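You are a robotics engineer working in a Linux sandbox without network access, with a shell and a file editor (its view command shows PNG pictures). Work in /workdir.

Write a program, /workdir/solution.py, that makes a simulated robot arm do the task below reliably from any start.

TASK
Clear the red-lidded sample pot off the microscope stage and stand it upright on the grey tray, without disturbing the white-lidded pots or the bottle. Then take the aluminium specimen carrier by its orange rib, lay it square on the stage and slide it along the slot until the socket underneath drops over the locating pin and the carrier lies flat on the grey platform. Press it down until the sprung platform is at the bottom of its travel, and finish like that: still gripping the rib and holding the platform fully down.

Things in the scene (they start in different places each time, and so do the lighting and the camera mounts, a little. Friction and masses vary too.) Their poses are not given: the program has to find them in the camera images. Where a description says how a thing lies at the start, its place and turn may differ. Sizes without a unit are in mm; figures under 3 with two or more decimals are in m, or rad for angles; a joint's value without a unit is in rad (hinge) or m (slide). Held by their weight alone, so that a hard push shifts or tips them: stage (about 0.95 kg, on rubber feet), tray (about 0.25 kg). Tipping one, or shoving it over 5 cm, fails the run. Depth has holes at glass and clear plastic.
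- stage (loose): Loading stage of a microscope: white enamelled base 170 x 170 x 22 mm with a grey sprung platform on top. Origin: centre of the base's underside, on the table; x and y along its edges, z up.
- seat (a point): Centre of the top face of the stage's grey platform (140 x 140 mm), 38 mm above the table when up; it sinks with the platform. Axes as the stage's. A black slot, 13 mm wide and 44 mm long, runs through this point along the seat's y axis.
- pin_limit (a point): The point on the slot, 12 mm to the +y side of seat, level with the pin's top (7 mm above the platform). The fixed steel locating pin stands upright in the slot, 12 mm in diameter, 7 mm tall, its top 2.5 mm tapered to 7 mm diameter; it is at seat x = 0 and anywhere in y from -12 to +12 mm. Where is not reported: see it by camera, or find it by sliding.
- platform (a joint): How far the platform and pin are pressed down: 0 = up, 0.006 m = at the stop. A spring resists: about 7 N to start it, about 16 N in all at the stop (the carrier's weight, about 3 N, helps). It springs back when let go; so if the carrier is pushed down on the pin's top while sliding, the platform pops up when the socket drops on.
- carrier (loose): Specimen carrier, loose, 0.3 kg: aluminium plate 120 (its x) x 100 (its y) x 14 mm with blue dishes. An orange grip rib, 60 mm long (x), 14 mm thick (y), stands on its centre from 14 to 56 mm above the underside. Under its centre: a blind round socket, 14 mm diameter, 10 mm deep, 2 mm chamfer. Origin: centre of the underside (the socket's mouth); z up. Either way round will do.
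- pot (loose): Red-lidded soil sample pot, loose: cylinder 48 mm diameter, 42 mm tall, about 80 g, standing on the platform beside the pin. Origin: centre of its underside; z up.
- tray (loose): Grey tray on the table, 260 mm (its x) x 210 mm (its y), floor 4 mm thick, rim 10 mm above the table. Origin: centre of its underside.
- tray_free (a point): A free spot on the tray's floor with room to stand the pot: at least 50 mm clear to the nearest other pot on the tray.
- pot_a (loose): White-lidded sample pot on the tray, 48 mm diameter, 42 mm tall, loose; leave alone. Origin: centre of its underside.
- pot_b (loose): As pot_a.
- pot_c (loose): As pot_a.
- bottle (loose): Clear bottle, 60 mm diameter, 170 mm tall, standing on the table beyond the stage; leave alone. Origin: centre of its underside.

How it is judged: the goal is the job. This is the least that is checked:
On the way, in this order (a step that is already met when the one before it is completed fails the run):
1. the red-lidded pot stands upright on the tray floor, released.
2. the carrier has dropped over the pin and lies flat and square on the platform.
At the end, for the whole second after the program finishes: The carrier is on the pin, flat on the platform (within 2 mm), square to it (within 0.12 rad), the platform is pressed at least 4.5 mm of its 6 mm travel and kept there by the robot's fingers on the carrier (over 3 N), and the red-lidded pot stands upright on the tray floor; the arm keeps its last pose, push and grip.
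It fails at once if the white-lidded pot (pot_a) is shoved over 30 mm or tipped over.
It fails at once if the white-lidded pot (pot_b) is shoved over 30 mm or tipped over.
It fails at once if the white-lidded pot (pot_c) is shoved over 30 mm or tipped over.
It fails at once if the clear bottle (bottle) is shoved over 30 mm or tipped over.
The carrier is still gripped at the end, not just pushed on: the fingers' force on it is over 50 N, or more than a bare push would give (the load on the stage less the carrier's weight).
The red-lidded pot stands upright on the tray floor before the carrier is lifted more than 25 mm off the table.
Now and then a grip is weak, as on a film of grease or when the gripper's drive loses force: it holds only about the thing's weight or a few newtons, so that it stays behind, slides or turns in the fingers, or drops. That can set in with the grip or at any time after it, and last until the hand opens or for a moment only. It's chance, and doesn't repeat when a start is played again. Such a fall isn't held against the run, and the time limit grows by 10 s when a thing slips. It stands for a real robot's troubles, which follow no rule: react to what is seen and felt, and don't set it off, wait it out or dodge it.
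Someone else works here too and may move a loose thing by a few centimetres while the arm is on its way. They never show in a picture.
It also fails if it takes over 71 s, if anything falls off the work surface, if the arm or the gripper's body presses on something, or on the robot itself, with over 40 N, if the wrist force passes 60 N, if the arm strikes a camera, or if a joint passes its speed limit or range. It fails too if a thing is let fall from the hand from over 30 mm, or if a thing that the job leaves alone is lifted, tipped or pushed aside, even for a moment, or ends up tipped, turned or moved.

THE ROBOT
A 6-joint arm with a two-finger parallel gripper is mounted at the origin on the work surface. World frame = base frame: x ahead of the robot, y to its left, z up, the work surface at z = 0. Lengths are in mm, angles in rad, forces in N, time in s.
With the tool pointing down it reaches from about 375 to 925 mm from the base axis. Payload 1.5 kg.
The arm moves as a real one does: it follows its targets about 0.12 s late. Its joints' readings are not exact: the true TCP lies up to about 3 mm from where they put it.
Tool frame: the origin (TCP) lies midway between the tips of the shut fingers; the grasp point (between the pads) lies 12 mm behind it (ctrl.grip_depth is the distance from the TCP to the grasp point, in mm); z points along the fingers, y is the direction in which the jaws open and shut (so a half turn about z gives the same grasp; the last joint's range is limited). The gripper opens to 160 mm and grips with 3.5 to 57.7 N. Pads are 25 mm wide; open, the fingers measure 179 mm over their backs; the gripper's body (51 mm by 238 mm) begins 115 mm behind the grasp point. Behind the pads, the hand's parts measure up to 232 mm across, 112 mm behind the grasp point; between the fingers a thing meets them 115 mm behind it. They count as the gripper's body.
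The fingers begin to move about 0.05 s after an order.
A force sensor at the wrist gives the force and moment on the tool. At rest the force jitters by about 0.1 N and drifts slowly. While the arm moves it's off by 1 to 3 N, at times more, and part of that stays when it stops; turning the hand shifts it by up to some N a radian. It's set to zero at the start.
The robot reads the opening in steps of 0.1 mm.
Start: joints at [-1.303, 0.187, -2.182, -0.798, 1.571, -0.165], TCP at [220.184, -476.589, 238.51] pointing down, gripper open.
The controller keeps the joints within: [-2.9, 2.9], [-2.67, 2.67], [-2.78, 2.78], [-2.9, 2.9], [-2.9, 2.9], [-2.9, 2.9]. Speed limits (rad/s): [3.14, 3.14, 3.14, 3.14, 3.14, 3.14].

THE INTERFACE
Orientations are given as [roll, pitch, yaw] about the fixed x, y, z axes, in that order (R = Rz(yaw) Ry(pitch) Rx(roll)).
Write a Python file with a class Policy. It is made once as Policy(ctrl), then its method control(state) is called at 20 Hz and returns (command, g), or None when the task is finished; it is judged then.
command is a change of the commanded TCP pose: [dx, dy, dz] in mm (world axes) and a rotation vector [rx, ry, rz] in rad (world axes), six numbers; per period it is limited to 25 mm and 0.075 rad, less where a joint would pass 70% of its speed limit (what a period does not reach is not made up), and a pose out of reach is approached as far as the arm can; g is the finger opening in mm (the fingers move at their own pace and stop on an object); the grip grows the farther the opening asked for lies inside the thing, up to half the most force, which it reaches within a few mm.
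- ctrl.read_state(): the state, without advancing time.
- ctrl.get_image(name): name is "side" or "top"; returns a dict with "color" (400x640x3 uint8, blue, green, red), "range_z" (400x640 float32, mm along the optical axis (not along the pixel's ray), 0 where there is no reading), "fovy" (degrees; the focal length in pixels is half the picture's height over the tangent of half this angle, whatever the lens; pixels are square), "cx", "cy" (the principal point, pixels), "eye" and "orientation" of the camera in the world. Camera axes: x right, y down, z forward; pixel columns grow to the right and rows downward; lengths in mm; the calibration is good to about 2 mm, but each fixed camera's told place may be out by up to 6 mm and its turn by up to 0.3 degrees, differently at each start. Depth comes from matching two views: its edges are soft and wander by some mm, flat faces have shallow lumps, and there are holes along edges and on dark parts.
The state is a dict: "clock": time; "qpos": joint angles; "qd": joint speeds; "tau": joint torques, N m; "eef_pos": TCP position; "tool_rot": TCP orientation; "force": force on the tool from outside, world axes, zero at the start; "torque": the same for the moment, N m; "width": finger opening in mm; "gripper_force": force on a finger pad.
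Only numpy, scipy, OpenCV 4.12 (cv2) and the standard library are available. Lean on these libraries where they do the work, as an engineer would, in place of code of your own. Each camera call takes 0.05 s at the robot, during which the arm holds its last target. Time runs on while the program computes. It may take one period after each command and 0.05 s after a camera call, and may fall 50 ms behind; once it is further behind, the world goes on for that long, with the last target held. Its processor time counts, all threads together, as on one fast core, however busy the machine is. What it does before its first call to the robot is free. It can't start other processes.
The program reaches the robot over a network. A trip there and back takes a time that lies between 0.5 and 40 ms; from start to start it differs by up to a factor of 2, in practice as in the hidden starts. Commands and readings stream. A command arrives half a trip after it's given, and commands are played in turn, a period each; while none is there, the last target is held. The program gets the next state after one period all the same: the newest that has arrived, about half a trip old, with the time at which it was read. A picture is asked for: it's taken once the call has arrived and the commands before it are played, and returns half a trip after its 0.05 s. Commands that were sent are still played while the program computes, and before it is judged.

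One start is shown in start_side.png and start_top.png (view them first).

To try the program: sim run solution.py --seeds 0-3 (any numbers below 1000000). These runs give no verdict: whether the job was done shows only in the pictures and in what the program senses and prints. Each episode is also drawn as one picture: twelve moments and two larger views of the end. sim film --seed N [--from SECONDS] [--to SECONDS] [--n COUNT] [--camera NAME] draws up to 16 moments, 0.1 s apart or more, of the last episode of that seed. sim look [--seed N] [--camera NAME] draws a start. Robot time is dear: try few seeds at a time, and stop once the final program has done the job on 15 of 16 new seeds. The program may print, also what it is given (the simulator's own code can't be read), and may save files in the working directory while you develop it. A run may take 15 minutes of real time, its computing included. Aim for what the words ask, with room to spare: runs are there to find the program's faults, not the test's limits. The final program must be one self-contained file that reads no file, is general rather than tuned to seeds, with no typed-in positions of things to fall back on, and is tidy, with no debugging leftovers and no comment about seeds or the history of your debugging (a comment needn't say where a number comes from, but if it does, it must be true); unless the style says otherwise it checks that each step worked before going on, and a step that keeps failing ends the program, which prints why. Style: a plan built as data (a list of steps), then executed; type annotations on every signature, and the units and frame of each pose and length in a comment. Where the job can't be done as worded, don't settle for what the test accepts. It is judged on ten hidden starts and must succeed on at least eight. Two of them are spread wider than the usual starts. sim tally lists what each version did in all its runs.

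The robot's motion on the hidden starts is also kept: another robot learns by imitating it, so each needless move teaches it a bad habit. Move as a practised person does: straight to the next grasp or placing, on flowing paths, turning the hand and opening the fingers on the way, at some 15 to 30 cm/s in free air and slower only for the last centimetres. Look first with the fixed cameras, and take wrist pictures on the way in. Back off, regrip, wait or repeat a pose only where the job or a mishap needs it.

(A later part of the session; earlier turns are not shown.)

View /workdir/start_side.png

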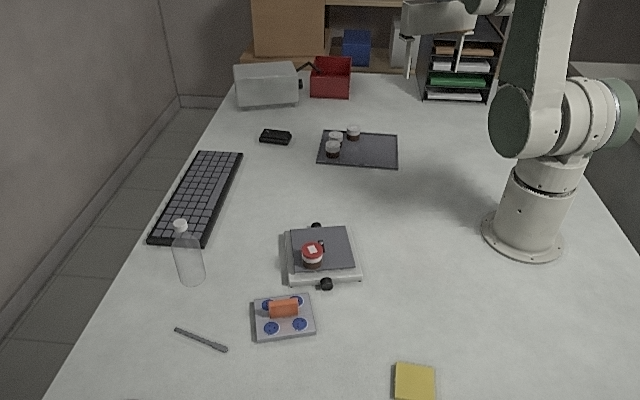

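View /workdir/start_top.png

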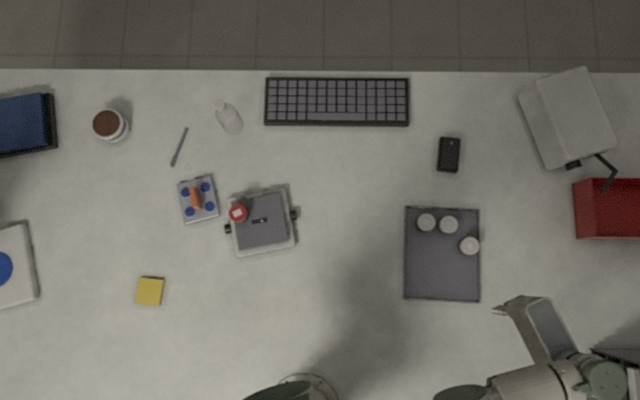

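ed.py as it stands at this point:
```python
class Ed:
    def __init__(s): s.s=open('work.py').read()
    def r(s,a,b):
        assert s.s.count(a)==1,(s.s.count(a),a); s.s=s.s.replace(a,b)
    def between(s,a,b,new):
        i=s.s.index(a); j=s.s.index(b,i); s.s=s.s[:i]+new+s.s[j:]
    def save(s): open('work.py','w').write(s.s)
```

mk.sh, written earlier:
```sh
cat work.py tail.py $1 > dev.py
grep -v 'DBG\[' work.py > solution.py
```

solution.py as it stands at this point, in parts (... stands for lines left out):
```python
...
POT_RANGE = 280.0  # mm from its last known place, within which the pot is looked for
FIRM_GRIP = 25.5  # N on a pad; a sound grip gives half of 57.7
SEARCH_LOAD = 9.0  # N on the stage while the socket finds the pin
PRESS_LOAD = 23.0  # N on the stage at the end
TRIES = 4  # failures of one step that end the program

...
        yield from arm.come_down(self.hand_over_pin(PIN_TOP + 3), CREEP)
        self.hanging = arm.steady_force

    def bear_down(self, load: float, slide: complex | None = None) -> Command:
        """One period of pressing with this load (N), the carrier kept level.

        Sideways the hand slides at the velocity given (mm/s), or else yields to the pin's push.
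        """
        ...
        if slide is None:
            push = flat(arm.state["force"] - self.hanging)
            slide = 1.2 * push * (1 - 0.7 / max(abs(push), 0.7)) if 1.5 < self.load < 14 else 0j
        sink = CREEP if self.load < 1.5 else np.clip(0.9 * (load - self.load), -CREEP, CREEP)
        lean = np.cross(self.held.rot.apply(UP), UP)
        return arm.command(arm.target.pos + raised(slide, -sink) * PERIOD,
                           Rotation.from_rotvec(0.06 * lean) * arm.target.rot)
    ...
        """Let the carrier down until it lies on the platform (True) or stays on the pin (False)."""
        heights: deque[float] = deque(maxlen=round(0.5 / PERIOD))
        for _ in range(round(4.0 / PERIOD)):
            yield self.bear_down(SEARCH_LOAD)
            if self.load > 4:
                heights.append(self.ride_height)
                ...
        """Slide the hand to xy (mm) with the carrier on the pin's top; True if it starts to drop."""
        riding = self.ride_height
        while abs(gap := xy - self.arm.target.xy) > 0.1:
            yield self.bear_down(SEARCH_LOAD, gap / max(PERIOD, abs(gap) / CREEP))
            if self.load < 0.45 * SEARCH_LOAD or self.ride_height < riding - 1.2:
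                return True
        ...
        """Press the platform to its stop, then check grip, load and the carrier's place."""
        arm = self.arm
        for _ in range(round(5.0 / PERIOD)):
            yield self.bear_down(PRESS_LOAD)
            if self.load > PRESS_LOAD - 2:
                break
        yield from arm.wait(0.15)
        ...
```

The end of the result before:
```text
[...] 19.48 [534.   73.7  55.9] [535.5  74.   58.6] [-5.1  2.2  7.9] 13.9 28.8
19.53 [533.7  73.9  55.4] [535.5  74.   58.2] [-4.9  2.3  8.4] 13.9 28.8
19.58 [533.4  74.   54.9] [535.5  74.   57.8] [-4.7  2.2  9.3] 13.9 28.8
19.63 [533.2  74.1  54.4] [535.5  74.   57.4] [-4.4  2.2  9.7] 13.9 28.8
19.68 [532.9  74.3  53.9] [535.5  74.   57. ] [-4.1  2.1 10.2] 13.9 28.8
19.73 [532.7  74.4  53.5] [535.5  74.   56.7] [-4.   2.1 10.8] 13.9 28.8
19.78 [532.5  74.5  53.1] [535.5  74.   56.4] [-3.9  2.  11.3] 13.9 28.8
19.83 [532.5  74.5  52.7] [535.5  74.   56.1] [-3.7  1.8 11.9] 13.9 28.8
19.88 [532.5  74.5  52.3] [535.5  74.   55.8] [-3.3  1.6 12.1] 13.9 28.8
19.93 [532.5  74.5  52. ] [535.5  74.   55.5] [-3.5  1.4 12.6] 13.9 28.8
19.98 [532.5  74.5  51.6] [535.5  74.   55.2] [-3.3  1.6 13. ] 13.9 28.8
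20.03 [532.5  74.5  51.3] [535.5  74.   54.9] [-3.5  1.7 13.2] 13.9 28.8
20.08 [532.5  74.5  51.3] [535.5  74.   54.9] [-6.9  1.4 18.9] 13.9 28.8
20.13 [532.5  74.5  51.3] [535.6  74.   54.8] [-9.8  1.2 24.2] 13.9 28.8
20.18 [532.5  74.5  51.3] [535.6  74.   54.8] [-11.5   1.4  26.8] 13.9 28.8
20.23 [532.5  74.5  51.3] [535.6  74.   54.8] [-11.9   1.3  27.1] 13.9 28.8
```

```bash
cd /workdir; python3 - <<'E'
from ed import Ed
e=Ed()
e.r('''    def bear_down(self, load: float, slide: complex | None = None) -> Command:
        """One period of pressing with this load (N), the carrier kept level.
''','''    def sink_rate(self, load: float) -> float:
        """The speed (mm/s, downward) that brings the force on the stage towards this load (N)."""
        return CREEP if self.load < 1.5 else float(np.clip(0.9 * (load - self.load), -CREEP, CREEP))

    def bear_down(self, sink: float, slide: complex | None = None) -> Command:
        """One period of going down at sink (mm/s), the carrier kept level.
''')
e.r("        sink = CREEP if self.load < 1.5 else np.clip(0.9 * (load - self.load), -CREEP, CREEP)\n","")
e.r("self.bear_down(SEARCH_LOAD)","self.bear_down(self.sink_rate(SEARCH_LOAD))")
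e.r("self.bear_down(SEARCH_LOAD, gap","self.bear_down(self.sink_rate(SEARCH_LOAD), gap")
e.r("self.bear_down(PRESS_LOAD)","self.bear_down(max(self.sink_rate(PRESS_LOAD), 2.0))")
e.r("self.load > PRESS_LOAD - 2","self.load > PRESS_LOAD")
e.r("PRESS_LOAD = 23.0  # N on the stage at the end","PRESS_LOAD = 19.5  # N on the stage at which pressing stops; the arm's lag adds a few more")
e.save()
E
sh mk.sh; cat solution.py | sed -n 1,560p
```

```bash
cd /workdir; sed -n '561,$p' solution.py; awk 'length>112{print FILENAME": "FNR": "length}' solution.py
```

```text
"""Clear the pot off the microscope stage, seat the carrier on the pin and hold it down.

Units: lengths in mm, angles in rad, forces in N, times in s. Poses are in the world
(robot base) frame unless a comment says otherwise. Points in a horizontal plane are
complex numbers, x + iy.
"""
from __future__ import annotations

from collections import Counter, deque
from dataclasses import dataclass, replace
from typing import Any, Callable, Generator, Iterator

import cv2
import numpy as np
from scipy import ndimage, optimize, special
from scipy.spatial.transform import Rotation

cv2.setNumThreads(1)

Array = np.ndarray
Command = tuple[Array, float]  # change of pose (mm, rad; world axes), opening (mm)
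Motion = Iterator[Command]

# The things: sizes in mm; heights are above the table unless said otherwise.
POT_RADIUS = 24.0
POT_HEIGHT = 42.0
TRAY_HALF = 130.0 + 105.0j  # half sizes along the tray's x and y
TRAY_FLOOR = 4.0
STAGE_HALF = 92.0 + 105.0j  # the base with its knobs and a margin
PLATFORM_HALF = 70.0 + 70.0j  # half sizes along the seat's x and y
SLOT_HALF = 6.5 + 22.0j  # likewise
SEAT_HEIGHT = 38.0
PIN_TOP = 45.0
PIN_GLINT = 3.5  # how far from the pin's axis, towards a level camera, its bright spot lies
PIN_RANGE = 12.0  # either way from the seat, along its y
PLATFORM_TRAVEL = 6.0
SPRING_LOADS = (7.0, 16.0)  # N on the platform at the start and the end of its travel
RIB_THICKNESS = 14.0
DISH = np.array([29.0, 29.0, 16.0])  # a dish's centre, carrier frame; mirrored in x and y
DISH_RADIUS = 14.5
PLATE_TOP = 14.0  # above the carrier's underside
BOTTLE_HEIGHT = 170.0

# The robot.
PERIOD = 0.05  # s
REACH = (375.0, 925.0)  # mm from the base axis, tool pointing down
START_TCP = np.array([220.184, -476.589, 238.51])  # mm; the controller's first target
TOOL_FLIP = Rotation.from_rotvec([np.pi, 0.0, 0.0])  # tool frame <-> hand frame, whose z is up
UP = np.array([0.0, 0.0, 1.0])

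# How to move.
CRUISE = 270.0  # mm/s
ACCELERATION = 650.0  # mm/s^2, along the path and across it
TURN_RATE = 1.1  # rad/s
CREEP = 16.0  # mm/s, at which contact is made
LOOK_HEIGHT = 165.0  # mm, of the TCP while looking for a lost thing
POT_GRIP = 17.0  # mm, TCP above the pot's underside
RIB_GRIP = 22.0  # mm, TCP above the carrier's underside
POT_OPENING = 92.0  # mm, on the way to the pot
RIB_OPENING = 70.0  # mm, on leaving the pot and on the way to the rib
RIGHTING_TILT = 1.1  # rad, of the hand that sets a fallen pot down; the pot rocks the rest of the way
POT_RANGE = 280.0  # mm from its last known place, within which the pot is looked for
FIRM_GRIP = 25.5  # N on a pad; a sound grip gives half of 57.7
SEARCH_LOAD = 9.0  # N on the stage while the socket finds the pin
PRESS_LOAD = 19.5  # N on the stage at which pressing stops; the arm's lag adds a few more
TRIES = 4  # failures of one step that end the program


class StepFailed(Exception):
    """A step of the plan did not have the effect it should have."""


class GripLost(StepFailed):
    """The thing in the hand has slipped or gone, and must be gripped anew."""


@dataclass(frozen=True)
class Pose:
    pos: Array  # mm
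    rot: Rotation

    @property
    def xy(self) -> complex:
        return flat(self.pos)

    @property
    def yaw(self) -> float:
        return float(np.angle(flat(self.rot.apply([1.0, 0.0, 0.0]))))

    def to_world(self, local: Array) -> Array:
        return self.pos + self.rot.apply(local)

    def to_local(self, world: Array) -> Array:
        return (world - self.pos) @ self.rot.as_matrix()


def flat(points: Array) -> Any:
    """The x and y of 3D points, as complex numbers."""
    return points[..., 0] + 1j * points[..., 1]


def raised(xy: Any, z: float) -> Array:
    """3D points at height z (mm) over the plane points xy (mm)."""
    return np.stack(np.broadcast_arrays(np.real(xy), np.imag(xy), z), axis=-1).astype(float)


def yawed(yaw: float) -> Rotation:
    return Rotation.from_rotvec(UP * yaw)


def level_pose(xy: complex, z: float, yaw: float) -> Pose:
    return Pose(raised(xy, z), yawed(yaw))


def nearest_half_turn(yaw: float, wanted: float) -> float:
    """The one of yaw + k * pi that lies nearest to wanted."""
    return yaw + np.pi * round((wanted - yaw) / np.pi)


# ---------------------------------------------------------------------------- cameras


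class Camera:
    """A fixed camera, corrected so that the table lies at z = 0 and looks a neutral grey."""

    def __init__(self, image: dict[str, Any]) -> None:
        depth = image["range_z"]
        self.focal = depth.shape[0] / 2 / np.tan(np.radians(image["fovy"]) / 2)  # pixels
        self.centre = np.array([image["cx"], image["cy"]])  # pixels
        self.eye = np.array(image["eye"], float)  # mm, world
        self.rot = Rotation.from_euler("xyz", image["orientation"])
        rows, cols = np.indices(depth.shape)
        rays = np.dstack([(cols - self.centre[0]) / self.focal, (rows - self.centre[1]) / self.focal,
                          np.ones(depth.shape)]).astype(np.float32)
        sparse = np.s_[::4, ::4]
        points = self.eye + self.rot.apply((rays[sparse] * depth[sparse][..., None]).reshape(-1, 3))
        colours = image["color"][sparse].reshape(-1, 3)
        table = (np.abs(points[:, 2]) < 20) & (np.abs(flat(points)) < REACH[1])
        tint = np.median(colours[table], axis=0)
        self.balance = np.diag(tint.mean() / tint)
        self.level(points[table & (colours[:, 1] > 0.8 * tint[1])])
        self.rays = cv2.transform(rays, self.rot.as_matrix())  # world axes, per mm of depth

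    def level(self, table: Array) -> None:
        """Correct the told height and tilt by a plane through points (mm, world) of the table."""
        design = np.c_[table[:, :2] - self.eye[:2], np.ones(len(table))]
        heights = table[:, 2]
        keep = np.ones(len(heights), bool)
        for _ in range(4):
            plane = np.linalg.lstsq(design[keep], heights[keep], rcond=None)[0]
            error = heights - design @ plane
            keep = np.abs(error) < 2.5 * error[keep].std()
        self.rot = Rotation.from_rotvec([-plane[1], plane[0], 0.0]) * self.rot
        self.eye[2] -= plane[2]

    def project(self, points: Array) -> Array:
        """Pixels (column, row) of world points."""
        local = (points - self.eye) @ self.rot.as_matrix()
        return local[..., :2] / local[..., 2:] * self.focal + self.centre

    def on_plane(self, pixels: Array, z: float) -> Array:
        """Where the rays of pixels (column, row) meet the horizontal plane at height z."""
        rays = self.rot.apply(np.c_[(pixels - self.centre) / self.focal, np.ones(len(pixels))])
        return flat(self.eye + rays * (z - self.eye[2]) / rays[:, 2:])


@dataclass(frozen=True)
class Blob:
    """A patch of one colour."""

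    pixels: Array  # (column, row)
    points: Array  # mm, world; only of the pixels that have a depth
    centre: Array  # mm, world; the points' median

    def outline(self, camera: Camera, z: float) -> tuple[complex, float]:
        """Centre (mm) and radius (mm) of the patch, taken for a level disc at height z."""
        corners = (self.pixels[:, None] + 0.35 * np.array([[1, 0], [-1, 0], [0, 1], [0, -1]])).reshape(-1, 2)
        xy = camera.on_plane(corners, z)
        moments = cv2.moments(cv2.convexHull(np.c_[xy.real, xy.imag].astype(np.float32)))
        return complex(moments["m10"], moments["m01"]) / moments["m00"], np.sqrt(moments["m00"] / np.pi)


class View:
    """One picture, with the world position of each pixel."""

    def __init__(self, camera: Camera, image: dict[str, Any]) -> None:
        self.camera = camera
        colour = cv2.transform(image["color"], camera.balance)
        self.grey = cv2.cvtColor(colour, cv2.COLOR_BGR2GRAY).astype(np.float32)
        self.hue, saturation, value = cv2.split(cv2.cvtColor(colour, cv2.COLOR_BGR2HSV))
        self.chroma = cv2.multiply(saturation, value, scale=1 / 255)
        depth = image["range_z"]
        depth = np.where(depth > 0, depth, cv2.medianBlur(depth, 3))
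        self.valid = depth > 0
        self.points = camera.rays * depth[..., None] + camera.eye.astype(np.float32)  # mm, world
        self.height = np.ascontiguousarray(self.points[..., 2])  # mm

    def hue_mask(self, low: int, high: int, chroma: int) -> Array:
        """Pixels of a hue in this range (0 to 180, wrapping round) and at least this chroma."""
        return ((self.hue.astype(np.int16) - low) % 180 <= (high - low) % 180) & (self.chroma >= chroma)

    def vivid(self, mask: Array) -> Array:
        """The part of a mask with about half the chroma of its neighbours or more, whatever the haze."""
        peak = cv2.dilate(cv2.blur(self.chroma * mask, (5, 5)), np.ones((9, 9)))
        return mask & (self.chroma > 0.55 * peak)

    def blobs(self, mask: Array, sizes: tuple[int, int]) -> list[Blob]:
        """The patches of a mask that are of a size (pixels) in this range and within reach."""
        _, labels, stats, _ = cv2.connectedComponentsWithStats(mask.astype(np.uint8))
        found = []
        for label in np.flatnonzero((stats[:, 4] >= sizes[0]) & (stats[:, 4] <= sizes[1])):
            left, top, width, height, _ = stats[label]
            rows, cols = np.nonzero(labels[top:top + height, left:left + width] == label)
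            rows, cols = rows + top, cols + left
            points = self.points[rows, cols][self.valid[rows, cols]].astype(float)
            if len(points) < sizes[0] / 2:
                continue
            centre = np.median(points, axis=0)
            if REACH[0] - 80 < abs(flat(centre)) < REACH[1] and -10 < centre[2] < 250:
                found.append(Blob(np.c_[cols, rows], points, centre))
        return found


Finder = Callable[[View], Pose | None]


# ------------------------------------------------------------------- matching outlines


@dataclass(frozen=True)
class Outline:
    """Edge points of a thing (mm, its own frame) and the direction in which it gets brighter there."""

    points: Array
    normals: Array

    @staticmethod
    def of_dark_box(half: complex) -> Outline:
        points, normals = [], []
        for normal, out, along in ((1, half.real, half.imag), (1j, half.imag, half.real)):
            side = normal * (out + 1j * np.linspace(-along, along, int(along / 2) + 2)[1:-1])
            points += [side, -side]
            normals += [np.full(len(side), normal), np.full(len(side), -normal)]
        return Outline(np.concatenate(points), np.concatenate(normals))

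    @staticmethod
    def of_dark_discs(centres: Array, radius: float) -> Outline:
        normals = np.exp(2j * np.pi * np.arange(32) / 32)
        return Outline((centres[:, None] + radius * normals).ravel(), np.tile(normals, len(centres)))


class EdgeMap:
    """A view's edges, redrawn as seen from straight above on the plane at height z.

    The map reaches `half` mm each way from `centre`, in cells of `cell` mm. What stands
    higher than `ceiling` mm is left out.
    """

    def __init__(self, view: View, centre: complex, z: float, half: float, cell: float, ceiling: float) -> None:
        self.z, self.cell = z, cell
        self.corner = centre - half * (1 + 1j)
        steps = np.arange(0.0, 2 * half, cell)
        self.grid = self.corner + steps[None, :] + 1j * steps[:, None]
        pixels = view.camera.project(raised(self.grid, z)).astype(np.float32)
        grey = cv2.remap(view.grey, pixels, None, cv2.INTER_LINEAR, borderMode=cv2.BORDER_REPLICATE)
        height = cv2.remap(cv2.medianBlur(view.height, 3), pixels, None, cv2.INTER_NEAREST, borderValue=1e4)
        seen = cv2.dilate(height, np.ones((3, 3))) < ceiling
        eye = view.camera.eye
        self.true_xy = flat(eye) + (self.grid - flat(eye)) * (eye[2] - height) / (eye[2] - z)
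        shade = cv2.GaussianBlur(np.log(grey + 10), (0, 0), 1.0)
        slope = (cv2.Sobel(shade, -1, 1, 0) + 1j * cv2.Sobel(shade, -1, 0, 1)) / 8
        self.edges = (seen * slope / np.hypot(np.abs(slope), 0.06)).astype(np.complex64)

    def learn(self, pose: Pose, half: complex) -> Outline:
        """The clear edges on a thing at this pose, within these half sizes (mm, its own frame)."""
        back = np.exp(-1j * pose.yaw)
        local = (self.true_xy - pose.xy) * back
        clear = (np.abs(self.edges) > 0.6) & (np.abs(local.real) < half.real) & (np.abs(local.imag) < half.imag)
        return Outline((self.grid[clear] - pose.xy) * back, self.edges[clear] * back)

    def score(self, outline: Outline, xy: complex, yaw: float) -> float:
        """How well the outline fits there, from -1 to 1."""
        turn = np.exp(1j * yaw)
        cells = (xy + outline.points * turn - self.corner) / self.cell
        edges = ndimage.map_coordinates(self.edges, [cells.imag, cells.real], order=1)
        return float(np.mean((edges * np.conj(outline.normals * turn)).real))

    def match(self, outline: Outline, yaws: Array) -> tuple[Pose, float]:
        """The outline's best pose in the map, tried at these yaws and then refined, and its score."""
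        reach = int(np.abs(outline.points).max() / self.cell) + 1
        channels = self.edges.view(np.float32).reshape(*self.edges.shape, 2)
        tried = []
        for yaw in yaws:
            turn = np.exp(1j * yaw)
            cells = np.round(outline.points * turn / self.cell) + reach * (1 + 1j)
            template = np.zeros((2 * reach + 1,) * 2, np.complex64)
            np.add.at(template, (cells.imag.astype(int), cells.real.astype(int)), outline.normals * turn)
            scores = cv2.matchTemplate(channels, template.view(np.float32).reshape(*template.shape, 2), cv2.TM_CCORR)
            _, peak, _, (col, row) = cv2.minMaxLoc(scores)
            xy = self.grid[row + reach, col + reach]
            tried.append((peak, xy.real, xy.imag, 100 * yaw))
        start = np.array(max(tried)[1:])  # mm, mm, hundredths of a rad
        best = optimize.minimize(
            lambda p: -self.score(outline, complex(p[0], p[1]), p[2] / 100), start, method="Nelder-Mead",
            options={"initial_simplex": start + 2 * np.eye(4, 3), "xatol": 0.15, "fatol": 1.0})
        return level_pose(complex(*best.x[:2]), self.z, best.x[2] / 100), -best.fun


# --------------------------------------------------------------------- finding things


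class FallenPot(Pose):
    """The pose of the middle of a pot that lies on its side, with x pointing to the lid."""


class UpturnedPot(Pose):
    """The pose of the lowest face of a pot that stands on its lid."""


def nearest_first(blobs: list[Blob], near: complex, radius: float) -> list[Blob]:
    """The patches within radius (mm) of near."""
    return sorted((blob for blob in blobs if abs(flat(blob.centre) - near) < radius),
                  key=lambda blob: abs(flat(blob.centre) - near))


def red_mask(view: View) -> Array:
    return view.vivid(view.hue_mask(168, 4, 15))


def standing_pot(view: View, faces: list[Blob], smallest: float) -> Pose | None:
    """The pose of a pot under the first patch that can be its top face, of at least this radius (mm)."""
    for face in faces:
        xy, _ = face.outline(view.camera, face.centre[2])
        col, row = np.round(view.camera.project(raised(xy, face.centre[2]))).astype(int)
        middle = np.s_[row - 2:row + 3, col - 3:col + 4]
        heights = view.height[middle][view.valid[middle]]
        if len(heights) < 10:
            continue
        base = float(np.median(heights)) - POT_HEIGHT
        support = min((0.0, TRAY_FLOOR, SEAT_HEIGHT), key=lambda z: abs(z - base))
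        base = support if abs(support - base) < 5 else base
        xy, size = face.outline(view.camera, base + POT_HEIGHT - 3)
        if base >= 0 and smallest < size < 1.35 * POT_RADIUS:
            return level_pose(xy, base, 0.0)
    return None


def find_pot(view: View, near: complex, radius: float) -> Pose | None:
    """The red-lidded pot within radius (mm) of near, if it stands upright with its whole lid in sight."""
    lids = nearest_first(view.blobs(red_mask(view), (40, 700)), near, radius)
    return standing_pot(view, lids, 0.92 * POT_RADIUS)


def find_upturned_pot(top: View, near: complex, radius: float) -> UpturnedPot | None:
    """The pot standing on its lid within radius (mm) of near: a disc of dark brown soil."""
    brown = top.hue_mask(4, 16, 11) & (top.grey < 0.55 * np.median(top.grey))
    pot = standing_pot(top, nearest_first(top.blobs(brown, (130, 500)), near, radius), 0.83 * POT_RADIUS)
    return pot and UpturnedPot(pot.pos, pot.rot)


def find_fallen_pot(top: View, near: complex, radius: float) -> FallenPot | None:
    """The red-lidded pot lying on its side within radius (mm) of near, by the lid's red band."""
    bands = nearest_first(top.blobs(red_mask(top), (20, 250)), near, radius)
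    for lid in sorted(bands, key=lambda blob: -top.chroma[blob.pixels[:, 1], blob.pixels[:, 0]].mean()):
        around = (np.abs(flat(top.points) - flat(lid.centre)) < 48) & (top.height < lid.centre[2] + 25)
        crest = np.percentile(top.height[around], 93)
        middle = flat(top.points[around & (top.height > crest - 18)]).mean()
        band = top.camera.on_plane(lid.pixels, crest - 8)
        lengthwise = np.mean((band - band.mean()) ** 2)
        to_lid = band.mean() - middle
        if crest > 1.6 * POT_RADIUS and 10 < abs(to_lid) < 28 and abs(lengthwise) > 8 ** 2:
            yaw = nearest_half_turn(np.angle(-lengthwise) / 2, np.angle(to_lid))
            return FallenPot(raised(middle, max(POT_RADIUS, crest - POT_RADIUS + 2)), yawed(yaw))
    return None


def find_bottle(view: View) -> complex | None:
    """Where the bottle stands (mm), found by its cap: the rest of it gives no depth."""
    holes = cv2.dilate(cv2.erode((~view.valid).astype(np.uint8), np.ones((7, 7))), np.ones((15, 15)))
    caps = view.blobs((np.abs(view.height - BOTTLE_HEIGHT) < 15) & (holes > 0), (12, 300))
    return flat(max(caps, key=lambda blob: len(blob.pixels)).centre) if caps else None


def find_tray(view: View, last: Pose | None = None) -> Pose | None:
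    """The tray, anywhere in front of the robot, or near its last pose."""
    if last is None:
        centre, half, cell, yaws = complex(np.mean(REACH)), 750, 7.0, np.arange(0, np.pi, 0.1)
    else:
        centre, half, cell, yaws = last.xy, 250, 5.0, last.yaw + np.linspace(-0.3, 0.3, 7)
    edges = EdgeMap(view, centre, TRAY_FLOOR, half, cell, ceiling=17)
    pose, score = edges.match(Outline.of_dark_box(TRAY_HALF), yaws)
    return pose if score > 0.4 else None


def tray_room(tray: Pose, xy: Any) -> Any:
    """The gap (mm) between the tray's edge and a pot standing at xy."""
    local = (xy - tray.xy) * np.exp(-1j * tray.yaw)
    return np.minimum(TRAY_HALF.real - np.abs(local.real), TRAY_HALF.imag - np.abs(local.imag)) - POT_RADIUS


def free_spot(view: View, tray: Pose, wish: complex) -> complex | None:
    """Among the roomiest spots on the tray (mm), the one nearest to wish.

    The room round the pot and the fingers also allows for the tray being nudged later.
    """
    standing = flat(view.points[np.abs(view.height - POT_HEIGHT) < 10])
    standing = standing[tray_room(tray, standing) > -POT_RADIUS]
    steps = np.arange(-TRAY_HALF.real, TRAY_HALF.real, 5.0)
    spots = tray.xy + (steps[:, None] + 1j * steps).ravel() * np.exp(1j * tray.yaw)
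    spots = spots[(tray_room(tray, spots) > 0) & (np.abs(spots) > REACH[0] + 25)]
    to_pots = np.abs(spots[:, None] - standing[::2]).min(axis=1, initial=np.inf)
    room = np.minimum(tray_room(tray, spots), to_pots - 50)
    if room.max(initial=0.0) < 8:
        return None
    roomy = spots[room >= room.max() - 3]
    return complex(roomy[np.argmin(np.abs(roomy - wish))])


def plate_offset(view: View, carrier: Pose) -> float | None:
    """How far (mm) the plate's top lies above where this pose has it, by the half nearer the camera."""
    col, row = np.round(view.camera.project(carrier.pos)).astype(int)
    window = np.s_[max(row - 50, 0):row + 50, max(col - 50, 0):col + 50]
    x, y, z = carrier.to_local(view.points[window][view.valid[window]]).T
    y = y * np.sign(carrier.to_local(view.camera.eye)[1])
    z = z[(np.abs(np.abs(x) - 36) < 16) & (np.abs(y - 30) < 13) & (np.abs(z) < 40)]
    if len(z) < 30:
        return None
    return float(np.median(z[z > np.percentile(z, 80) - 7])) - (PLATE_TOP + DISH[2]) / 2


def find_dishes(view: View, carrier: Pose) -> tuple[Array, Array] | None:
    """The two dishes on the camera's side of the rib, within about 15 mm of where this pose has them.

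    Returns their centres (mm) in the carrier's frame, and as seen on a level plane in the world.
    """
    side = np.sign(carrier.to_local(view.camera.eye)[1])
    model = DISH * np.array([[-1, side, 1], [1, side, 1]])
    middle = carrier.to_world(model.mean(axis=0))
    pair = np.array([-DISH[0], DISH[0]], complex)
    edges = EdgeMap(view, flat(middle), middle[2], 64, 1.5, ceiling=middle[2] + 16)
    seen, score = edges.match(Outline.of_dark_discs(pair, DISH_RADIUS), carrier.yaw + np.linspace(-0.24, 0.24, 7))
    return (model, seen.to_world(raised(pair, 0.0))) if score > 0.3 else None


def find_carrier(view: View) -> Pose | None:
    """The carrier where it lies: roughly by its orange rib, then precisely by its blue dishes."""
    blue = view.blobs(view.vivid(view.hue_mask(100, 130, 20)), (12, 400))
    ribs = view.blobs(view.vivid(view.hue_mask(5, 16, 20)), (40, 1500))
    for rib in sorted(ribs, key=lambda blob: -len(blob.pixels)):
        dishes = [blob for blob in blue if abs(flat(blob.centre - rib.centre)) < 65]
        if len(dishes) < 2:
            continue
        base = float(np.median(np.concatenate([blob.points[:, 2] for blob in dishes]))) - DISH[2]
        base = next((z for z in (0.0, SEAT_HEIGHT) if abs(z - base) < 3.5), base)
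        points = np.concatenate([part.points for part in nearest_first(ribs, flat(rib.centre), 55)])
        crest = flat(points[points[:, 2] > np.percentile(points[:, 2], 60)])
        rough = level_pose(crest.mean(), base, np.angle(np.mean((crest - crest.mean()) ** 2)) / 2)
        seen = find_dishes(view, rough)
        if seen is None:
            return rough
        model, centres = seen
        rot = yawed(np.angle(flat(centres[1] - centres[0])))
        return Pose(centres.mean(axis=0) - rot.apply(model.mean(axis=0)), rot)
    return None


def find_held_carrier(view: View, expected: Pose) -> Pose | None:
    """The carrier in the hand. Between flat pads it can only slide, and turn about its own y axis."""
    slid = plate_offset(view, expected)
    if slid is not None and abs(slid) > 3.0:  # less than this is the depth's own error
        expected = Pose(expected.pos + UP * slid, expected.rot)
    seen = find_dishes(view, expected)
    if seen is None:
        return None
    model, centres = seen

    def moved(x: float, y: float, pitch: float = 0.0) -> Pose:
        return Pose(expected.pos + [x, y, 0.0], expected.rot * Rotation.from_rotvec([0.0, pitch, 0.0]))

    def error(change: Array) -> Array:
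        return (view.camera.project(moved(*change).to_world(model)) - view.camera.project(centres)).ravel()

    change = optimize.least_squares(error, np.zeros(3), method="lm").x
    if abs(change[2]) < 0.04:  # likewise within the camera's error
        change = optimize.least_squares(error, change[:2], method="lm").x
    return moved(*change)


@dataclass(frozen=True)
class Stage:
    seat: Pose  # as the side camera sees it
    pin: float  # mm along the seat's y axis
    outline: Outline  # the stage's edges in the side camera, seat frame

    @property
    def pin_xy(self) -> complex:
        return flat(self.seat.to_world(np.array([0.0, self.pin, 0.0])))


def stage_edges(side: View, seat: Pose) -> EdgeMap:
    return EdgeMap(side, seat.xy, SEAT_HEIGHT, 230, 3.0, ceiling=PIN_TOP + 5)


def track_stage(side: View, stage: Stage) -> Stage | None:
    """The stage where it is now, by what of it shows past the carrier and the hand."""
    yaws = stage.seat.yaw + np.linspace(-0.32, 0.32, 9)
    seat, score = stage_edges(side, stage.seat).match(stage.outline, yaws)
    return replace(stage, seat=seat) if score > 0.2 else None


@dataclass(frozen=True)
class Slot:
    seat: Pose
    pin: float  # mm along the seat's y axis
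    fit: float  # the share of the picture's contrast that slot and pin explain


def fit_slot(view: View, seat: Pose) -> Slot:
    """Fit a dark bar with a bright dot on it to the picture, within 10 mm of the seat and at its yaw."""
    col, row = np.round(view.camera.project(seat.pos)).astype(int)
    pixels = np.mgrid[col - 22:col + 23, row - 22:row + 23].reshape(2, -1).T
    pixels = pixels[np.abs(view.camera.on_plane(pixels, SEAT_HEIGHT) - seat.xy) < 38]
    back = np.exp(-1j * seat.yaw)
    floor, top = ((view.camera.on_plane(pixels, z) - seat.xy) * back for z in (SEAT_HEIGHT, PIN_TOP))
    sight = view.camera.eye - seat.pos
    top = top - PIN_GLINT * flat(sight) / np.linalg.norm(sight) * back
    ground = np.c_[np.ones(len(floor)), floor.real, floor.imag]
    grey = view.grey[pixels[:, 1], pixels[:, 0]]
    contrast = grey - ground @ np.linalg.lstsq(ground, grey, rcond=None)[0]

    def band(offset: Array, half: float) -> Array:
        return special.ndtr((half - np.abs(offset)) / 2.5)

    def error(guess: Array) -> Array:
        x, y, pin = guess
        slot = band(floor.real - x, SLOT_HALF.real) * band(floor.imag - y, SLOT_HALF.imag)
        dot = np.exp(-0.5 * (np.abs(top - complex(x, y + pin)) / 3.2) ** 2)
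        parts = np.c_[-slot, dot, ground]
        weights = np.linalg.lstsq(parts, contrast, rcond=None)[0]
        weights[:2] = np.maximum(weights[:2], 0.0)
        return parts @ weights - contrast

    shifts = np.arange(-10.0, 11.0)
    darkness = (band(floor.real - shifts[:, None], SLOT_HALF.real) * np.maximum(-contrast, 0)
                @ band(floor.imag - shifts[:, None], SLOT_HALF.imag).T)
    x, y = shifts[list(np.unravel_index(darkness.argmax(), darkness.shape))]
    start = min(((x, y, pin) for pin in np.linspace(-15, 15, 11)), key=lambda guess: np.var(error(guess)))
    best = optimize.least_squares(error, start, method="lm", xtol=1e-3, max_nfev=40)
    centre = seat.xy + complex(*best.x[:2]) / back
    return Slot(level_pose(centre, SEAT_HEIGHT, seat.yaw), best.x[2], 1 - best.fun.var() / contrast.var())


def find_stage(top: View, side: View, near: complex) -> Stage | None:
    """The cleared stage, within about 130 mm of near, and its pin."""
    edges = EdgeMap(top, near, SEAT_HEIGHT, 240, 4.0, ceiling=PIN_TOP + 10)
    square, score = edges.match(Outline.of_dark_box(PLATFORM_HALF), np.arange(0, np.pi / 2, 0.1))
    above = max((fit_slot(top, level_pose(square.xy, SEAT_HEIGHT, square.yaw - turn)) for turn in (0, np.pi / 2)),
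                key=lambda slot: slot.fit)
    if score < 0.3 or above.fit < 0.4:
        return None
```

```text
    aslant = fit_slot(side, above.seat)
    slots = [above, aslant] if aslant.fit > 0.4 else [above]
    seat, pin = slots[-1].seat, np.clip(np.mean([slot.pin for slot in slots]), -PIN_RANGE, PIN_RANGE)
    return Stage(seat, float(pin), stage_edges(side, seat).learn(seat, STAGE_HALF))


# ---------------------------------------------------------------------------- moving


def rounded(corners: list[Array], last_cut: float) -> Array:
    """Closely spaced points (mm) along a polyline whose corners are cut by parabolas.

    last_cut is the share of the last leg that may be curved.
    """
    kept = [corners[0]]
    for corner in corners[1:-1]:
        if min(np.linalg.norm(corner - kept[-1]), np.linalg.norm(corner - corners[-1])) > 2:
            kept.append(corner)
    kept.append(corners[-1])
    t = np.linspace(0, 1, 60)[1:, None]
    path = [kept[0][None]]
    for before, corner, after in zip(kept, kept[1:], kept[2:]):
        shares = 0.6 if before is kept[0] else 0.5, last_cut if after is kept[-1] else 0.5
        entry, leave = (corner + (end - corner) * min(share, 100 / np.linalg.norm(end - corner))
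                        for end, share in zip((before, after), shares))
        path.append((1 - t) * path[-1][-1] + t * entry)
        path.append((1 - t) ** 2 * entry + 2 * t * (1 - t) * corner + t ** 2 * leave)
    path.append((1 - t) * path[-1][-1] + t * kept[-1])
    points = np.concatenate(path)
    return points[np.r_[True, np.linalg.norm(np.diff(points, axis=0), axis=1) > 1e-6]]


def detours(start: complex, goal: complex, keep_out: list[tuple[complex, float]]) -> list[complex]:
    """Way points (mm) that bend a straight path round circles, given as (centre, radius) in mm."""
    found = []
    for centre, radius in keep_out:
        share = ((centre - start) / (goal - start)).real if abs(goal - start) > 50 else 0.0
        away = start + share * (goal - start) - centre
        if 0.1 < share < 0.9 and abs(away) < radius:
            found.append((share, centre + (radius + 10) * np.exp(1j * np.angle(away))))
    return [point for _, point in sorted(found, key=lambda item: item[0])]


class Arm:
    """Keeps the commanded pose of the hand and turns paths into one command per period.

    The hand frame has its origin at the TCP, z up the fingers and y along the jaws' travel.
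    """

    def __init__(self, state: dict[str, Any]) -> None:
        self.state = state
        self.forces: deque[Array] = deque([state["force"]], maxlen=5)  # N, world axes
        self.target = level_pose(flat(START_TCP), START_TCP[2], self.hand.yaw)
        self.velocity = np.zeros(3)  # mm/s, as commanded
        self.opening = float(state["width"])  # mm, as commanded

    def sense(self, state: dict[str, Any]) -> None:
        self.state = state
        self.forces.append(state["force"])

    @property
    def hand(self) -> Pose:
        """The measured pose."""
        return Pose(self.state["eef_pos"], Rotation.from_euler("xyz", self.state["tool_rot"]) * TOOL_FLIP)

    @property
    def steady_force(self) -> Array:
        return np.median(self.forces, axis=0)

    def command(self, pos: Array, rot: Rotation) -> Command:
        change = np.r_[pos - self.target.pos, (rot * self.target.rot.inv()).as_rotvec()]
        self.target, self.velocity = Pose(pos, rot), change[:3] / PERIOD
        return change, self.opening

    def drift(self, velocity: Array) -> Command:
        """One period at this velocity (mm/s)."""
        return self.command(self.target.pos + velocity * PERIOD, self.target.rot)

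    def wait(self, seconds: float) -> Motion:
        for _ in range(round(seconds / PERIOD)):
            yield self.drift(np.zeros(3))

    def halt(self) -> Motion:
        """Come to rest quickly, without going any lower."""
        while np.linalg.norm(self.velocity) > 30:
            yield self.drift(0.6 * np.maximum(self.velocity, [-np.inf, -np.inf, 0.0]))
        self.velocity = np.zeros(3)

    def glide(self, corners: list[Array], rot: Rotation, end_speed: float = 0.0,
              careful: bool = False) -> Motion:
        """Flow past the corners (mm) to the last of them, turning to rot and ending at end_speed (mm/s).

        A careful move ends on a straight line and slows down over its last centimetres.
        """
        points = rounded([self.target.pos, *corners], 0.4 if careful else 0.95)
        if len(points) < 3:
            return
        steps = np.diff(points, axis=0)
        lengths = np.linalg.norm(steps, axis=1)
        along = np.r_[0.0, np.cumsum(lengths)]
        bend = np.linalg.norm(np.diff(steps / lengths[:, None], axis=0), axis=1) * 2 / (lengths[:-1] + lengths[1:])
        first, turn = self.target.rot, (rot * self.target.rot.inv()).as_rotvec()
        fastest = min(CRUISE, TURN_RATE * along[-1] / (1.5 * np.linalg.norm(turn) + 1e-9))
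        limit = np.sqrt(ACCELERATION / (bend + 1e-9))
        if careful:
            limit = np.minimum(limit, np.minimum(22 + 3.0 * (along[-1] - along[1:-1]), 130))
        start_speed = max(0.0, self.velocity @ steps[0] / lengths[0])
        squared = np.minimum(np.r_[start_speed, limit, end_speed], fastest) ** 2
        gain = 2 * ACCELERATION * along
        squared = np.minimum(gain + np.minimum.accumulate(squared - gain),
                             np.minimum.accumulate((squared + gain)[::-1])[::-1] - gain)
        speed = np.sqrt(np.maximum(squared, 1.0))
        times = np.r_[0.0, np.cumsum(2 * lengths / (speed[:-1] + speed[1:]))]
        for time in np.linspace(0, times[-1], int(np.ceil(times[-1] / PERIOD)) + 1)[1:]:
            share = np.interp(time, times, along) / along[-1]
            pos = np.array([np.interp(time, times, axis) for axis in points.T])
            yield self.command(pos, Rotation.from_rotvec(turn * share ** 2 * (3 - 2 * share)) * first)

    def come_down(self, goal: Pose, end_speed: float = 0.0) -> Motion:
        """Descend to goal, making up any sideways offset first; fails on meeting something."""
        height = self.target.pos[2] - goal.pos[2]
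        aside = abs(goal.xy - self.target.xy)
        corner = goal.pos + UP * max(0.5 * height, height - 12) if aside > 3 else goal.pos + UP * height / 2
        free = self.steady_force
        for command in self.glide([corner, goal.pos], goal.rot, end_speed, careful=True):
            yield command
            if self.state["force"][2] - free[2] > 7:
                raise StepFailed("met something on the way down")

    def grips(self, size: float) -> bool:
        """Whether the fingers stand on a thing of this size (mm)."""
        return abs(self.state["width"] - size) < 3.5

    def holding(self, size: float, motion: Motion) -> Motion:
        """Run a motion for as long as a thing of this size (mm) stays between the fingers."""
        for command in motion:
            yield command
            if not self.grips(size):
                raise GripLost(f"the fingers closed to {self.state['width']:.1f} mm")

    def close_on(self, size: float) -> Motion:
        self.opening = max(0.0, size - 20)
        for _ in range(round(1.0 / PERIOD)):
            yield self.drift(np.zeros(3))
            if self.grips(size) and self.state["gripper_force"] > FIRM_GRIP:
                return
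        raise GripLost(f"no firm grip: {self.state['gripper_force']:.1f} N at {self.state['width']:.1f} mm")


# --------------------------------------------------------------------------- the job


class Job:
    """What is known of the scene, and the steps that act on it."""

    def __init__(self, ctrl: Any) -> None:
        self.ctrl = ctrl
        self.arm = Arm(ctrl.read_state())
        self.cameras: dict[str, Camera] = {}
        self.keep_out = [(0j, REACH[0] + 25)]  # circles for the TCP to avoid: centre, radius in mm
        self.pot: Pose | None = None  # None: it has to be looked for
        self.carrier: Pose | None = None  # likewise
        self.stage: Stage | None = None  # likewise
        self.pot_near = complex(np.mean(REACH))  # mm; where to look for the pot
        self.stage_near = 0j  # mm; likewise the stage
        self.swing = 0.0  # +1 or -1: swing that end of the hand's x axis up to set the pot down; 0: don't
        self.upturned = False  # the held pot was standing on its lid, and one swing only lays it on its side
        self.side_sees = {"pot": False, "carrier": False}  # at the start
        self.tray: Pose | None = None
        self.spot = np.zeros(3)  # mm, tray frame; where the pot is to stand
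        self.grip = level_pose(0j, -RIB_GRIP, 0.0)  # the carrier in the hand frame
        self.hanging = np.zeros(3)  # N; the wrist force with the carrier hanging free

    # Looking

    def look(self, name: str) -> View:
        return View(self.cameras[name], self.ctrl.get_image(name))

    def survey(self) -> Motion:
        """Calibrate both cameras on the table and on each other, and find the things."""
        images = {name: self.ctrl.get_image(name) for name in ("top", "side")}
        self.cameras = {name: Camera(image) for name, image in images.items()}
        top, side = (View(self.cameras[name], image) for name, image in images.items())
        pairs = [[find_pot(view, self.pot_near, 450) for view in (top, side)],
                 [find_carrier(view) for view in (top, side)]]
        self.side_sees = {name: pair[1] is not None for name, pair in zip(self.side_sees, pairs)}
        gaps = [b.xy - a.xy for a, b in pairs if a and b and abs(b.xy - a.xy) < 25]
        shift = raised(np.mean(gaps or [0j]) / 2, 0.0)
        self.cameras["top"].eye += shift
        self.cameras["side"].eye -= shift
        top, side = (View(self.cameras[name], image) for name, image in images.items())
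        self.pot = find_pot(side, self.pot_near, 450) or find_pot(top, self.pot_near, 450)
        self.carrier = find_carrier(top) or find_carrier(side)
        tray = find_tray(top)
        if not (self.pot and self.carrier and tray):
            raise StepFailed("cannot see all of the pot, the carrier and the tray")
        spot = free_spot(top, tray, self.pot.xy)
        if spot is None:
            raise StepFailed("no room on the tray")
        self.tray, self.spot = tray, tray.to_local(raised(spot, TRAY_FLOOR))
        self.pot_near = self.stage_near = self.pot.xy
        bottle = find_bottle(top)
        if bottle is not None:
            self.keep_out.append((bottle, 130.0))
        yield from ()

    def stand_clear(self, place: complex) -> Motion:
        """Move the hand to where it hides this place (mm) from neither camera."""
        xy = (REACH[0] + 40) * np.exp(1j * max(np.angle(place) - 0.6, np.angle(flat(START_TCP))))
        yield from self.travel(level_pose(xy, LOOK_HEIGHT, self.arm.target.yaw), LOOK_HEIGHT)
        yield from self.arm.wait(0.15)

    def search(self, find: Finder, near: complex, opening: float) -> Generator[Command, None, Pose]:
        """Let go (opening in mm), rise and look for a thing that was last near this place (mm)."""
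        arm = self.arm
        arm.opening = opening
        yield from arm.wait(0.1)
        yield from arm.glide([raised(arm.target.xy, LOOK_HEIGHT)], yawed(arm.target.yaw))
        yield from arm.wait(0.15)
        found = find(self.look("side")) or find(self.look("top"))
        if found is None:
            yield from self.stand_clear(near)
            found = find(self.look("top")) or find(self.look("side"))
        if found is None:
            raise StepFailed("cannot see it anywhere within reach")
        return found

    # Moving about

    def travel(self, goal: Pose, apex: float, end_speed: float = 0.0) -> Motion:
        """Arch over to goal, lifting clear first and arriving from above, from a TCP height of apex (mm)."""
        start = self.arm.target
        far = min(1.0, abs(goal.xy - start.xy) / 150)
        apex = goal.pos[2] + far * max(0.0, apex - goal.pos[2])
        corners = [raised(start.xy, max(apex, start.pos[2] + far * 48))] if start.pos[2] < apex + 10 else []
        corners += [raised(xy, apex) for xy in (*detours(start.xy, goal.xy, self.keep_out), goal.xy)]
        yield from self.arm.glide([*corners, goal.pos], goal.rot, end_speed)

    def reach_round(self, thing: Pose, hand_for: Callable[[Pose], Pose],
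                    find: Finder | None) -> Generator[Command, None, Pose]:
        """Bring the open hand round a thing and return the thing's pose.

        With a finder, the side camera checks on the way down that the thing has not been moved.
        """
        hand = hand_for(thing)
        if abs(hand.xy) < REACH[0] - 15:
            raise StepFailed("it lies too near the robot's base")
        above = Pose(hand.pos + UP * 105, hand.rot)
        yield from self.travel(above, above.pos[2] + 45, end_speed=120)
        seen = find(self.look("side")) if find else thing
        if seen is None:
            raise StepFailed("it cannot be seen where it was")
        if np.linalg.norm(seen.pos - thing.pos) > 7 or abs(np.sin(seen.yaw - thing.yaw)) > 0.06:
            thing = seen
        yield from self.arm.come_down(hand_for(thing))
        return thing

    # The pot

    def see_pot(self, view: View) -> Pose | None:
        """The pot, upright or, as far as the top camera can tell, after a fall."""
        where = view, self.pot_near, POT_RANGE
        if view.camera is self.cameras["top"]:
            return find_pot(*where) or find_fallen_pot(*where) or find_upturned_pot(*where)
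        return find_pot(*where)

    def on_tray(self, pot: Pose | None) -> bool:
        """Whether this pot stands upright on the tray's floor, clear of the rim."""
        return type(pot) is Pose and pot.pos[2] <= TRAY_FLOOR and tray_room(self.tray, pot.xy) > 8

    def let_roll_out(self, pot: Pose) -> Generator[Command, None, Pose]:
        """Watch a fallen pot until it lies still."""
        for _ in range(15):
            self.pot_near = pot.xy
            yield from self.arm.wait(0.5)
            pot = self.see_pot(self.look("top"))
            if pot is None:
                break
            if abs(pot.xy - self.pot_near) < 2.5:
                return pot
        raise StepFailed("the pot has rolled away")

    def hand_for_pot(self, pot: Pose) -> Pose:
        if isinstance(pot, FallenPot):
            yaw = nearest_half_turn(pot.yaw, np.angle(self.tray.xy))
            return level_pose(pot.xy, pot.pos[2] - self.ctrl.grip_depth, yaw)
        return level_pose(pot.xy, pot.pos[2] + POT_GRIP, np.angle(pot.xy) / 2)

    def grip_pot(self) -> Motion:
        pot, self.pot = self.pot, None
        check = self.see_pot if self.side_sees["pot"] else None
        if pot is None:
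            pot, check = (yield from self.search(self.see_pot, self.pot_near, POT_OPENING)), None
        if isinstance(pot, FallenPot):
            pot = yield from self.let_roll_out(pot)
        self.pot_near, self.arm.opening = pot.xy, POT_OPENING
        if self.on_tray(pot):
            self.pot = pot
            return
        yield from self.reach_round(pot, self.hand_for_pot, check)
        yield from self.arm.close_on(2 * POT_RADIUS)
        self.upturned = isinstance(pot, UpturnedPot)
        self.swing = np.sign(np.cos(pot.yaw - self.arm.target.yaw)) if type(pot) is not Pose else 0.0

    def place_pot(self) -> Motion:
        arm = self.arm
        if self.pot is not None:  # it slipped and landed upright on the tray
            return
        try:
            yield from arm.holding(2 * POT_RADIUS, self.lower_pot_onto_tray())
        finally:
            self.pot_near = arm.hand.xy
        arm.opening = RIB_OPENING
        yield from arm.wait(PERIOD)
        if self.swing:
            yield from arm.wait(0.3)
            yield from arm.glide([arm.target.pos + UP * 60], arm.target.rot, end_speed=100)
            yield from arm.glide([raised(arm.target.xy, LOOK_HEIGHT)], yawed(np.angle(arm.target.xy)))
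        if self.upturned:
            raise GripLost("the pot was upside down and now lies on its side")

    def hand_over_spot(self) -> Pose:
        """The hand's pose as the pot meets the tray; a fallen pot is swung up with the hand leaning sideways."""
        spot = self.tray.to_world(self.spot)
        if not self.swing:
            return Pose(spot + UP * POT_GRIP, self.arm.target.rot)
        turns = np.angle(flat(spot)) - self.swing * np.pi / 2, -self.swing * RIGHTING_TILT
        rot = Rotation.from_euler("ZY", turns)
        middle = POT_HEIGHT / 2 * np.sin(RIGHTING_TILT) + POT_RADIUS * np.cos(RIGHTING_TILT)
        return Pose(spot + UP * middle - rot.apply(UP * self.ctrl.grip_depth), rot)

    def lower_pot_onto_tray(self) -> Motion:
        """Carry the pot to its spot and lower it until the tray takes its weight."""
        arm, rest = self.arm, self.hand_over_spot()
        yield from self.travel(Pose(rest.pos + UP * 25, rest.rot), rest.pos[2] + 64, end_speed=95)
        free = arm.steady_force[2]
        try:
            yield from arm.come_down(Pose(rest.pos + UP * 2, rest.rot), CREEP)
            free = arm.steady_force[2]
        except StepFailed:
            if arm.hand.pos[2] > rest.pos[2] + POT_HEIGHT - POT_GRIP:  # too high for a pot that slid in the grip
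                raise
        while arm.state["force"][2] - free < 2.0:
            if arm.target.pos[2] < rest.pos[2] - 10:
                raise StepFailed("the pot did not meet the tray")
            yield arm.drift(-UP * 0.75 * CREEP)
        yield arm.command(raised(arm.target.xy, arm.hand.pos[2]), arm.target.rot)

    def check_pot(self) -> Motion:
        top = self.look("top")
        self.tray = find_tray(top, self.tray) or self.tray
        if not (self.on_tray(self.see_pot(top)) or self.on_tray(self.see_pot(self.look("side")))):
            self.pot = None
            raise StepFailed("the pot is not upright on the tray")
        yield from ()

    # The carrier

    def find_pin(self) -> Motion:
        self.stage = find_stage(self.look("top"), self.look("side"), self.stage_near)
        if self.stage is None:
            yield from self.stand_clear(self.stage_near)
            self.stage = find_stage(self.look("top"), self.look("side"), self.stage_near)
        if self.stage is None:
            raise StepFailed("cannot make out the slot and the pin")
        self.stage_near = self.stage.seat.xy

    def grip_carrier(self) -> Motion:
        def hand_for(carrier: Pose) -> Pose:
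            yaw = nearest_half_turn(carrier.yaw, np.angle(carrier.xy) / 2)
            return level_pose(carrier.xy, carrier.pos[2] + RIB_GRIP, yaw)

        carrier, self.carrier = self.carrier, None
        check = find_carrier if self.side_sees["carrier"] else None
        if carrier is None:
            carrier, check = (yield from self.search(find_carrier, self.arm.hand.xy, RIB_OPENING)), None
        self.arm.opening = RIB_OPENING
        carrier = yield from self.reach_round(carrier, hand_for, check)
        yield from self.arm.close_on(RIB_THICKNESS)
        self.grip = level_pose(0j, carrier.pos[2] - self.arm.hand.pos[2], 0.0)

    @property
    def held(self) -> Pose:
        """The carrier's pose, going by the hand's."""
        hand = self.arm.hand
        return Pose(hand.to_world(self.grip.pos), hand.rot * self.grip.rot)

    @property
    def load(self) -> float:
        """The carrier's force on the stage (N), its weight included."""
        return float(self.arm.state["force"][2] - self.hanging[2])

    @property
    def ride_height(self) -> float:
        """The carrier's underside above the platform (mm): 7 on top of the pin, 0 when seated."""
        sunk = np.interp(self.load, SPRING_LOADS, (0.0, PLATFORM_TRAVEL))
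        return float(self.held.pos[2] + sunk - SEAT_HEIGHT)

    def hand_over_pin(self, height: float) -> Pose:
        """The hand's pose that has the carrier level, square and over the pin at this height (mm)."""
        yaw = nearest_half_turn(self.stage.seat.yaw, np.angle(self.stage.pin_xy))
        rot = yawed(yaw) * self.grip.rot.inv()
        return Pose(raised(self.stage.pin_xy, height) - rot.apply(self.grip.pos), rot)

    def carry(self) -> Motion:
        yield from self.arm.holding(RIB_THICKNESS, self.bring_over_pin())

    def bring_over_pin(self) -> Motion:
        """Carry to just above the pin, and line up by one picture of both carrier and stage."""
        arm = self.arm
        if arm.target.pos[2] < PIN_TOP + 10 + RIB_GRIP and abs(arm.target.xy - self.stage_near) < 150:
            yield from arm.glide([raised(arm.target.xy, PIN_TOP + 15 + RIB_GRIP)], arm.target.rot)
        if self.stage is None:
            yield from self.stand_clear(self.stage_near)
            yield from self.find_pin()
        above = self.hand_over_pin(PIN_TOP + 18)
        yield from self.travel(above, above.pos[2] + 26)
        yield from arm.wait(2 * PERIOD)
        side = self.look("side")
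        self.stage, seen = track_stage(side, self.stage), find_held_carrier(side, self.held)
        if self.stage is None:
            raise StepFailed("the stage is no longer where it was")
        if seen is not None:
            self.grip = Pose(arm.hand.to_local(seen.pos), arm.hand.rot.inv() * seen.rot)
        yield from arm.come_down(self.hand_over_pin(PIN_TOP + 3), CREEP)
        self.hanging = arm.steady_force

    def sink_rate(self, load: float) -> float:
        """The speed (mm/s, downward) that brings the force on the stage towards this load (N)."""
        return CREEP if self.load < 1.5 else float(np.clip(0.9 * (load - self.load), -CREEP, CREEP))

    def bear_down(self, sink: float, slide: complex | None = None) -> Command:
        """One period of going down at sink (mm/s), the carrier kept level.

        Sideways the hand slides at the velocity given (mm/s), or else yields to the pin's push.
        """
        arm = self.arm
        if self.held.pos[2] < SEAT_HEIGHT - PLATFORM_TRAVEL - 4.5:
            raise GripLost("the fingers are sliding down the rib")
        if slide is None:
            push = flat(arm.state["force"] - self.hanging)
            slide = 1.2 * push * (1 - 0.7 / max(abs(push), 0.7)) if 1.5 < self.load < 14 else 0j
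        lean = np.cross(self.held.rot.apply(UP), UP)
        return arm.command(arm.target.pos + raised(slide, -sink) * PERIOD,
                           Rotation.from_rotvec(0.06 * lean) * arm.target.rot)

    def settle(self) -> Generator[Command, None, bool]:
        """Let the carrier down until it lies on the platform (True) or stays on the pin (False)."""
        heights: deque[float] = deque(maxlen=round(0.5 / PERIOD))
        for _ in range(round(4.0 / PERIOD)):
            yield self.bear_down(self.sink_rate(SEARCH_LOAD))
            if self.load > 4:
                heights.append(self.ride_height)
                if heights[-1] < 3.2:
                    return True
                if len(heights) == heights.maxlen and heights[0] - heights[-1] < 0.3:
                    return False
        raise StepFailed("the carrier did not come to rest on the stage")

    def slide_to(self, xy: complex) -> Generator[Command, None, bool]:
        """Slide the hand to xy (mm) with the carrier on the pin's top; True if it starts to drop."""
        riding = self.ride_height
        while abs(gap := xy - self.arm.target.xy) > 0.1:
            yield self.bear_down(self.sink_rate(SEARCH_LOAD), gap / max(PERIOD, abs(gap) / CREEP))
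            if self.load < 0.45 * SEARCH_LOAD or self.ride_height < riding - 1.2:
                return True
        return False

    def seat(self) -> Motion:
        yield from self.arm.holding(RIB_THICKNESS, self.drop_over_pin())

    def drop_over_pin(self) -> Motion:
        """Lay the carrier down; if it rides on the pin, slide it along the slot, then beside that line."""
        if (yield from self.settle()):
            return
        pin, start = self.stage.pin, self.arm.target.xy
        near, far = sorted((min(-PIN_RANGE - pin, -8), max(PIN_RANGE - pin, 8)), key=abs)
        strokes = [(0, near), (0, far), (6, far), (6, near), (-6, near), (-6, far)]  # mm from start, seat axes
        for x, y in strokes:
            while (yield from self.slide_to(start + complex(x, y) * np.exp(1j * self.stage.seat.yaw))):
                if (yield from self.settle()):
                    return
        self.stage = None
        raise StepFailed("the socket did not find the pin")

    def press(self) -> Motion:
        """Press the platform to its stop, then check grip, load and the carrier's place."""
        arm = self.arm
        for _ in range(round(5.0 / PERIOD)):
            yield self.bear_down(max(self.sink_rate(PRESS_LOAD), 2.0))
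            if self.load > PRESS_LOAD:
                break
        yield from arm.wait(0.15)
        seen = find_held_carrier(self.look("side"), self.held)
        arm.sense(self.ctrl.read_state())
        if not arm.grips(RIB_THICKNESS) or arm.state["gripper_force"] < FIRM_GRIP:
            raise GripLost("the grip has weakened")
        if self.load < SPRING_LOADS[1] + 2:
            raise GripLost(f"the grip bears only {self.load:.1f} N")
        if (seen or self.held).pos[2] > SEAT_HEIGHT - PLATFORM_TRAVEL + 3.8:
            raise StepFailed("the carrier is not flat on the platform")


# -------------------------------------------------------------------------- the plan


@dataclass(frozen=True)
class Step:
    name: str
    action: Callable[[Job], Motion]
    after_failure: str | None = None  # the step to go back to; None: this one again
    after_slip: str | None = None  # likewise, when the grip was lost


PLAN = [
    Step("survey", Job.survey),
    Step("grip pot", Job.grip_pot),
    Step("stand pot on tray", Job.place_pot, after_slip="grip pot"),
    Step("find pin", Job.find_pin),
    Step("grip carrier", Job.grip_carrier),
    Step("check pot", Job.check_pot, after_failure="grip pot"),
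    Step("carry over pin", Job.carry, after_slip="grip carrier"),
    Step("seat on pin", Job.seat, after_failure="carry over pin", after_slip="grip carrier"),
    Step("press", Job.press, after_failure="carry over pin", after_slip="grip carrier"),
]


def execute(plan: list[Step], job: Job) -> Motion:
    """Run the steps in turn, going back as the plan says when one fails."""
    names = [step.name for step in plan]
    failures: Counter[str] = Counter()
    index = 0
    while index < len(plan):
        step = plan[index]
        try:
            yield from step.action(job)
            index += 1
        except StepFailed as failure:
            failures[step.name] += 1
            print(f"{job.arm.state['clock']:.1f} s, '{step.name}' failed: {failure}")
            yield from job.arm.halt()
            if failures[step.name] >= TRIES:
                print(f"Giving up: '{step.name}' failed {TRIES} times.")
                return
            back = step.after_slip if isinstance(failure, GripLost) else step.after_failure
            index = names.index(back or step.name)
    print(f"Done: the carrier is on the pin, held down with {job.load:.0f} N.")


class Policy:
    def __init__(self, ctrl: Any) -> None:
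        self.job = Job(ctrl)
        self.commands = execute(PLAN, self.job)

    def control(self, state: dict[str, Any]) -> Command | None:
        self.job.arm.sense(state)
        return next(self.commands, None)
solution.py: 298: 117
solution.py: 441: 114
solution.py: 557: 114
solution.py: 661: 115
solution.py: 883: 113
solution.py: 901: 113
```

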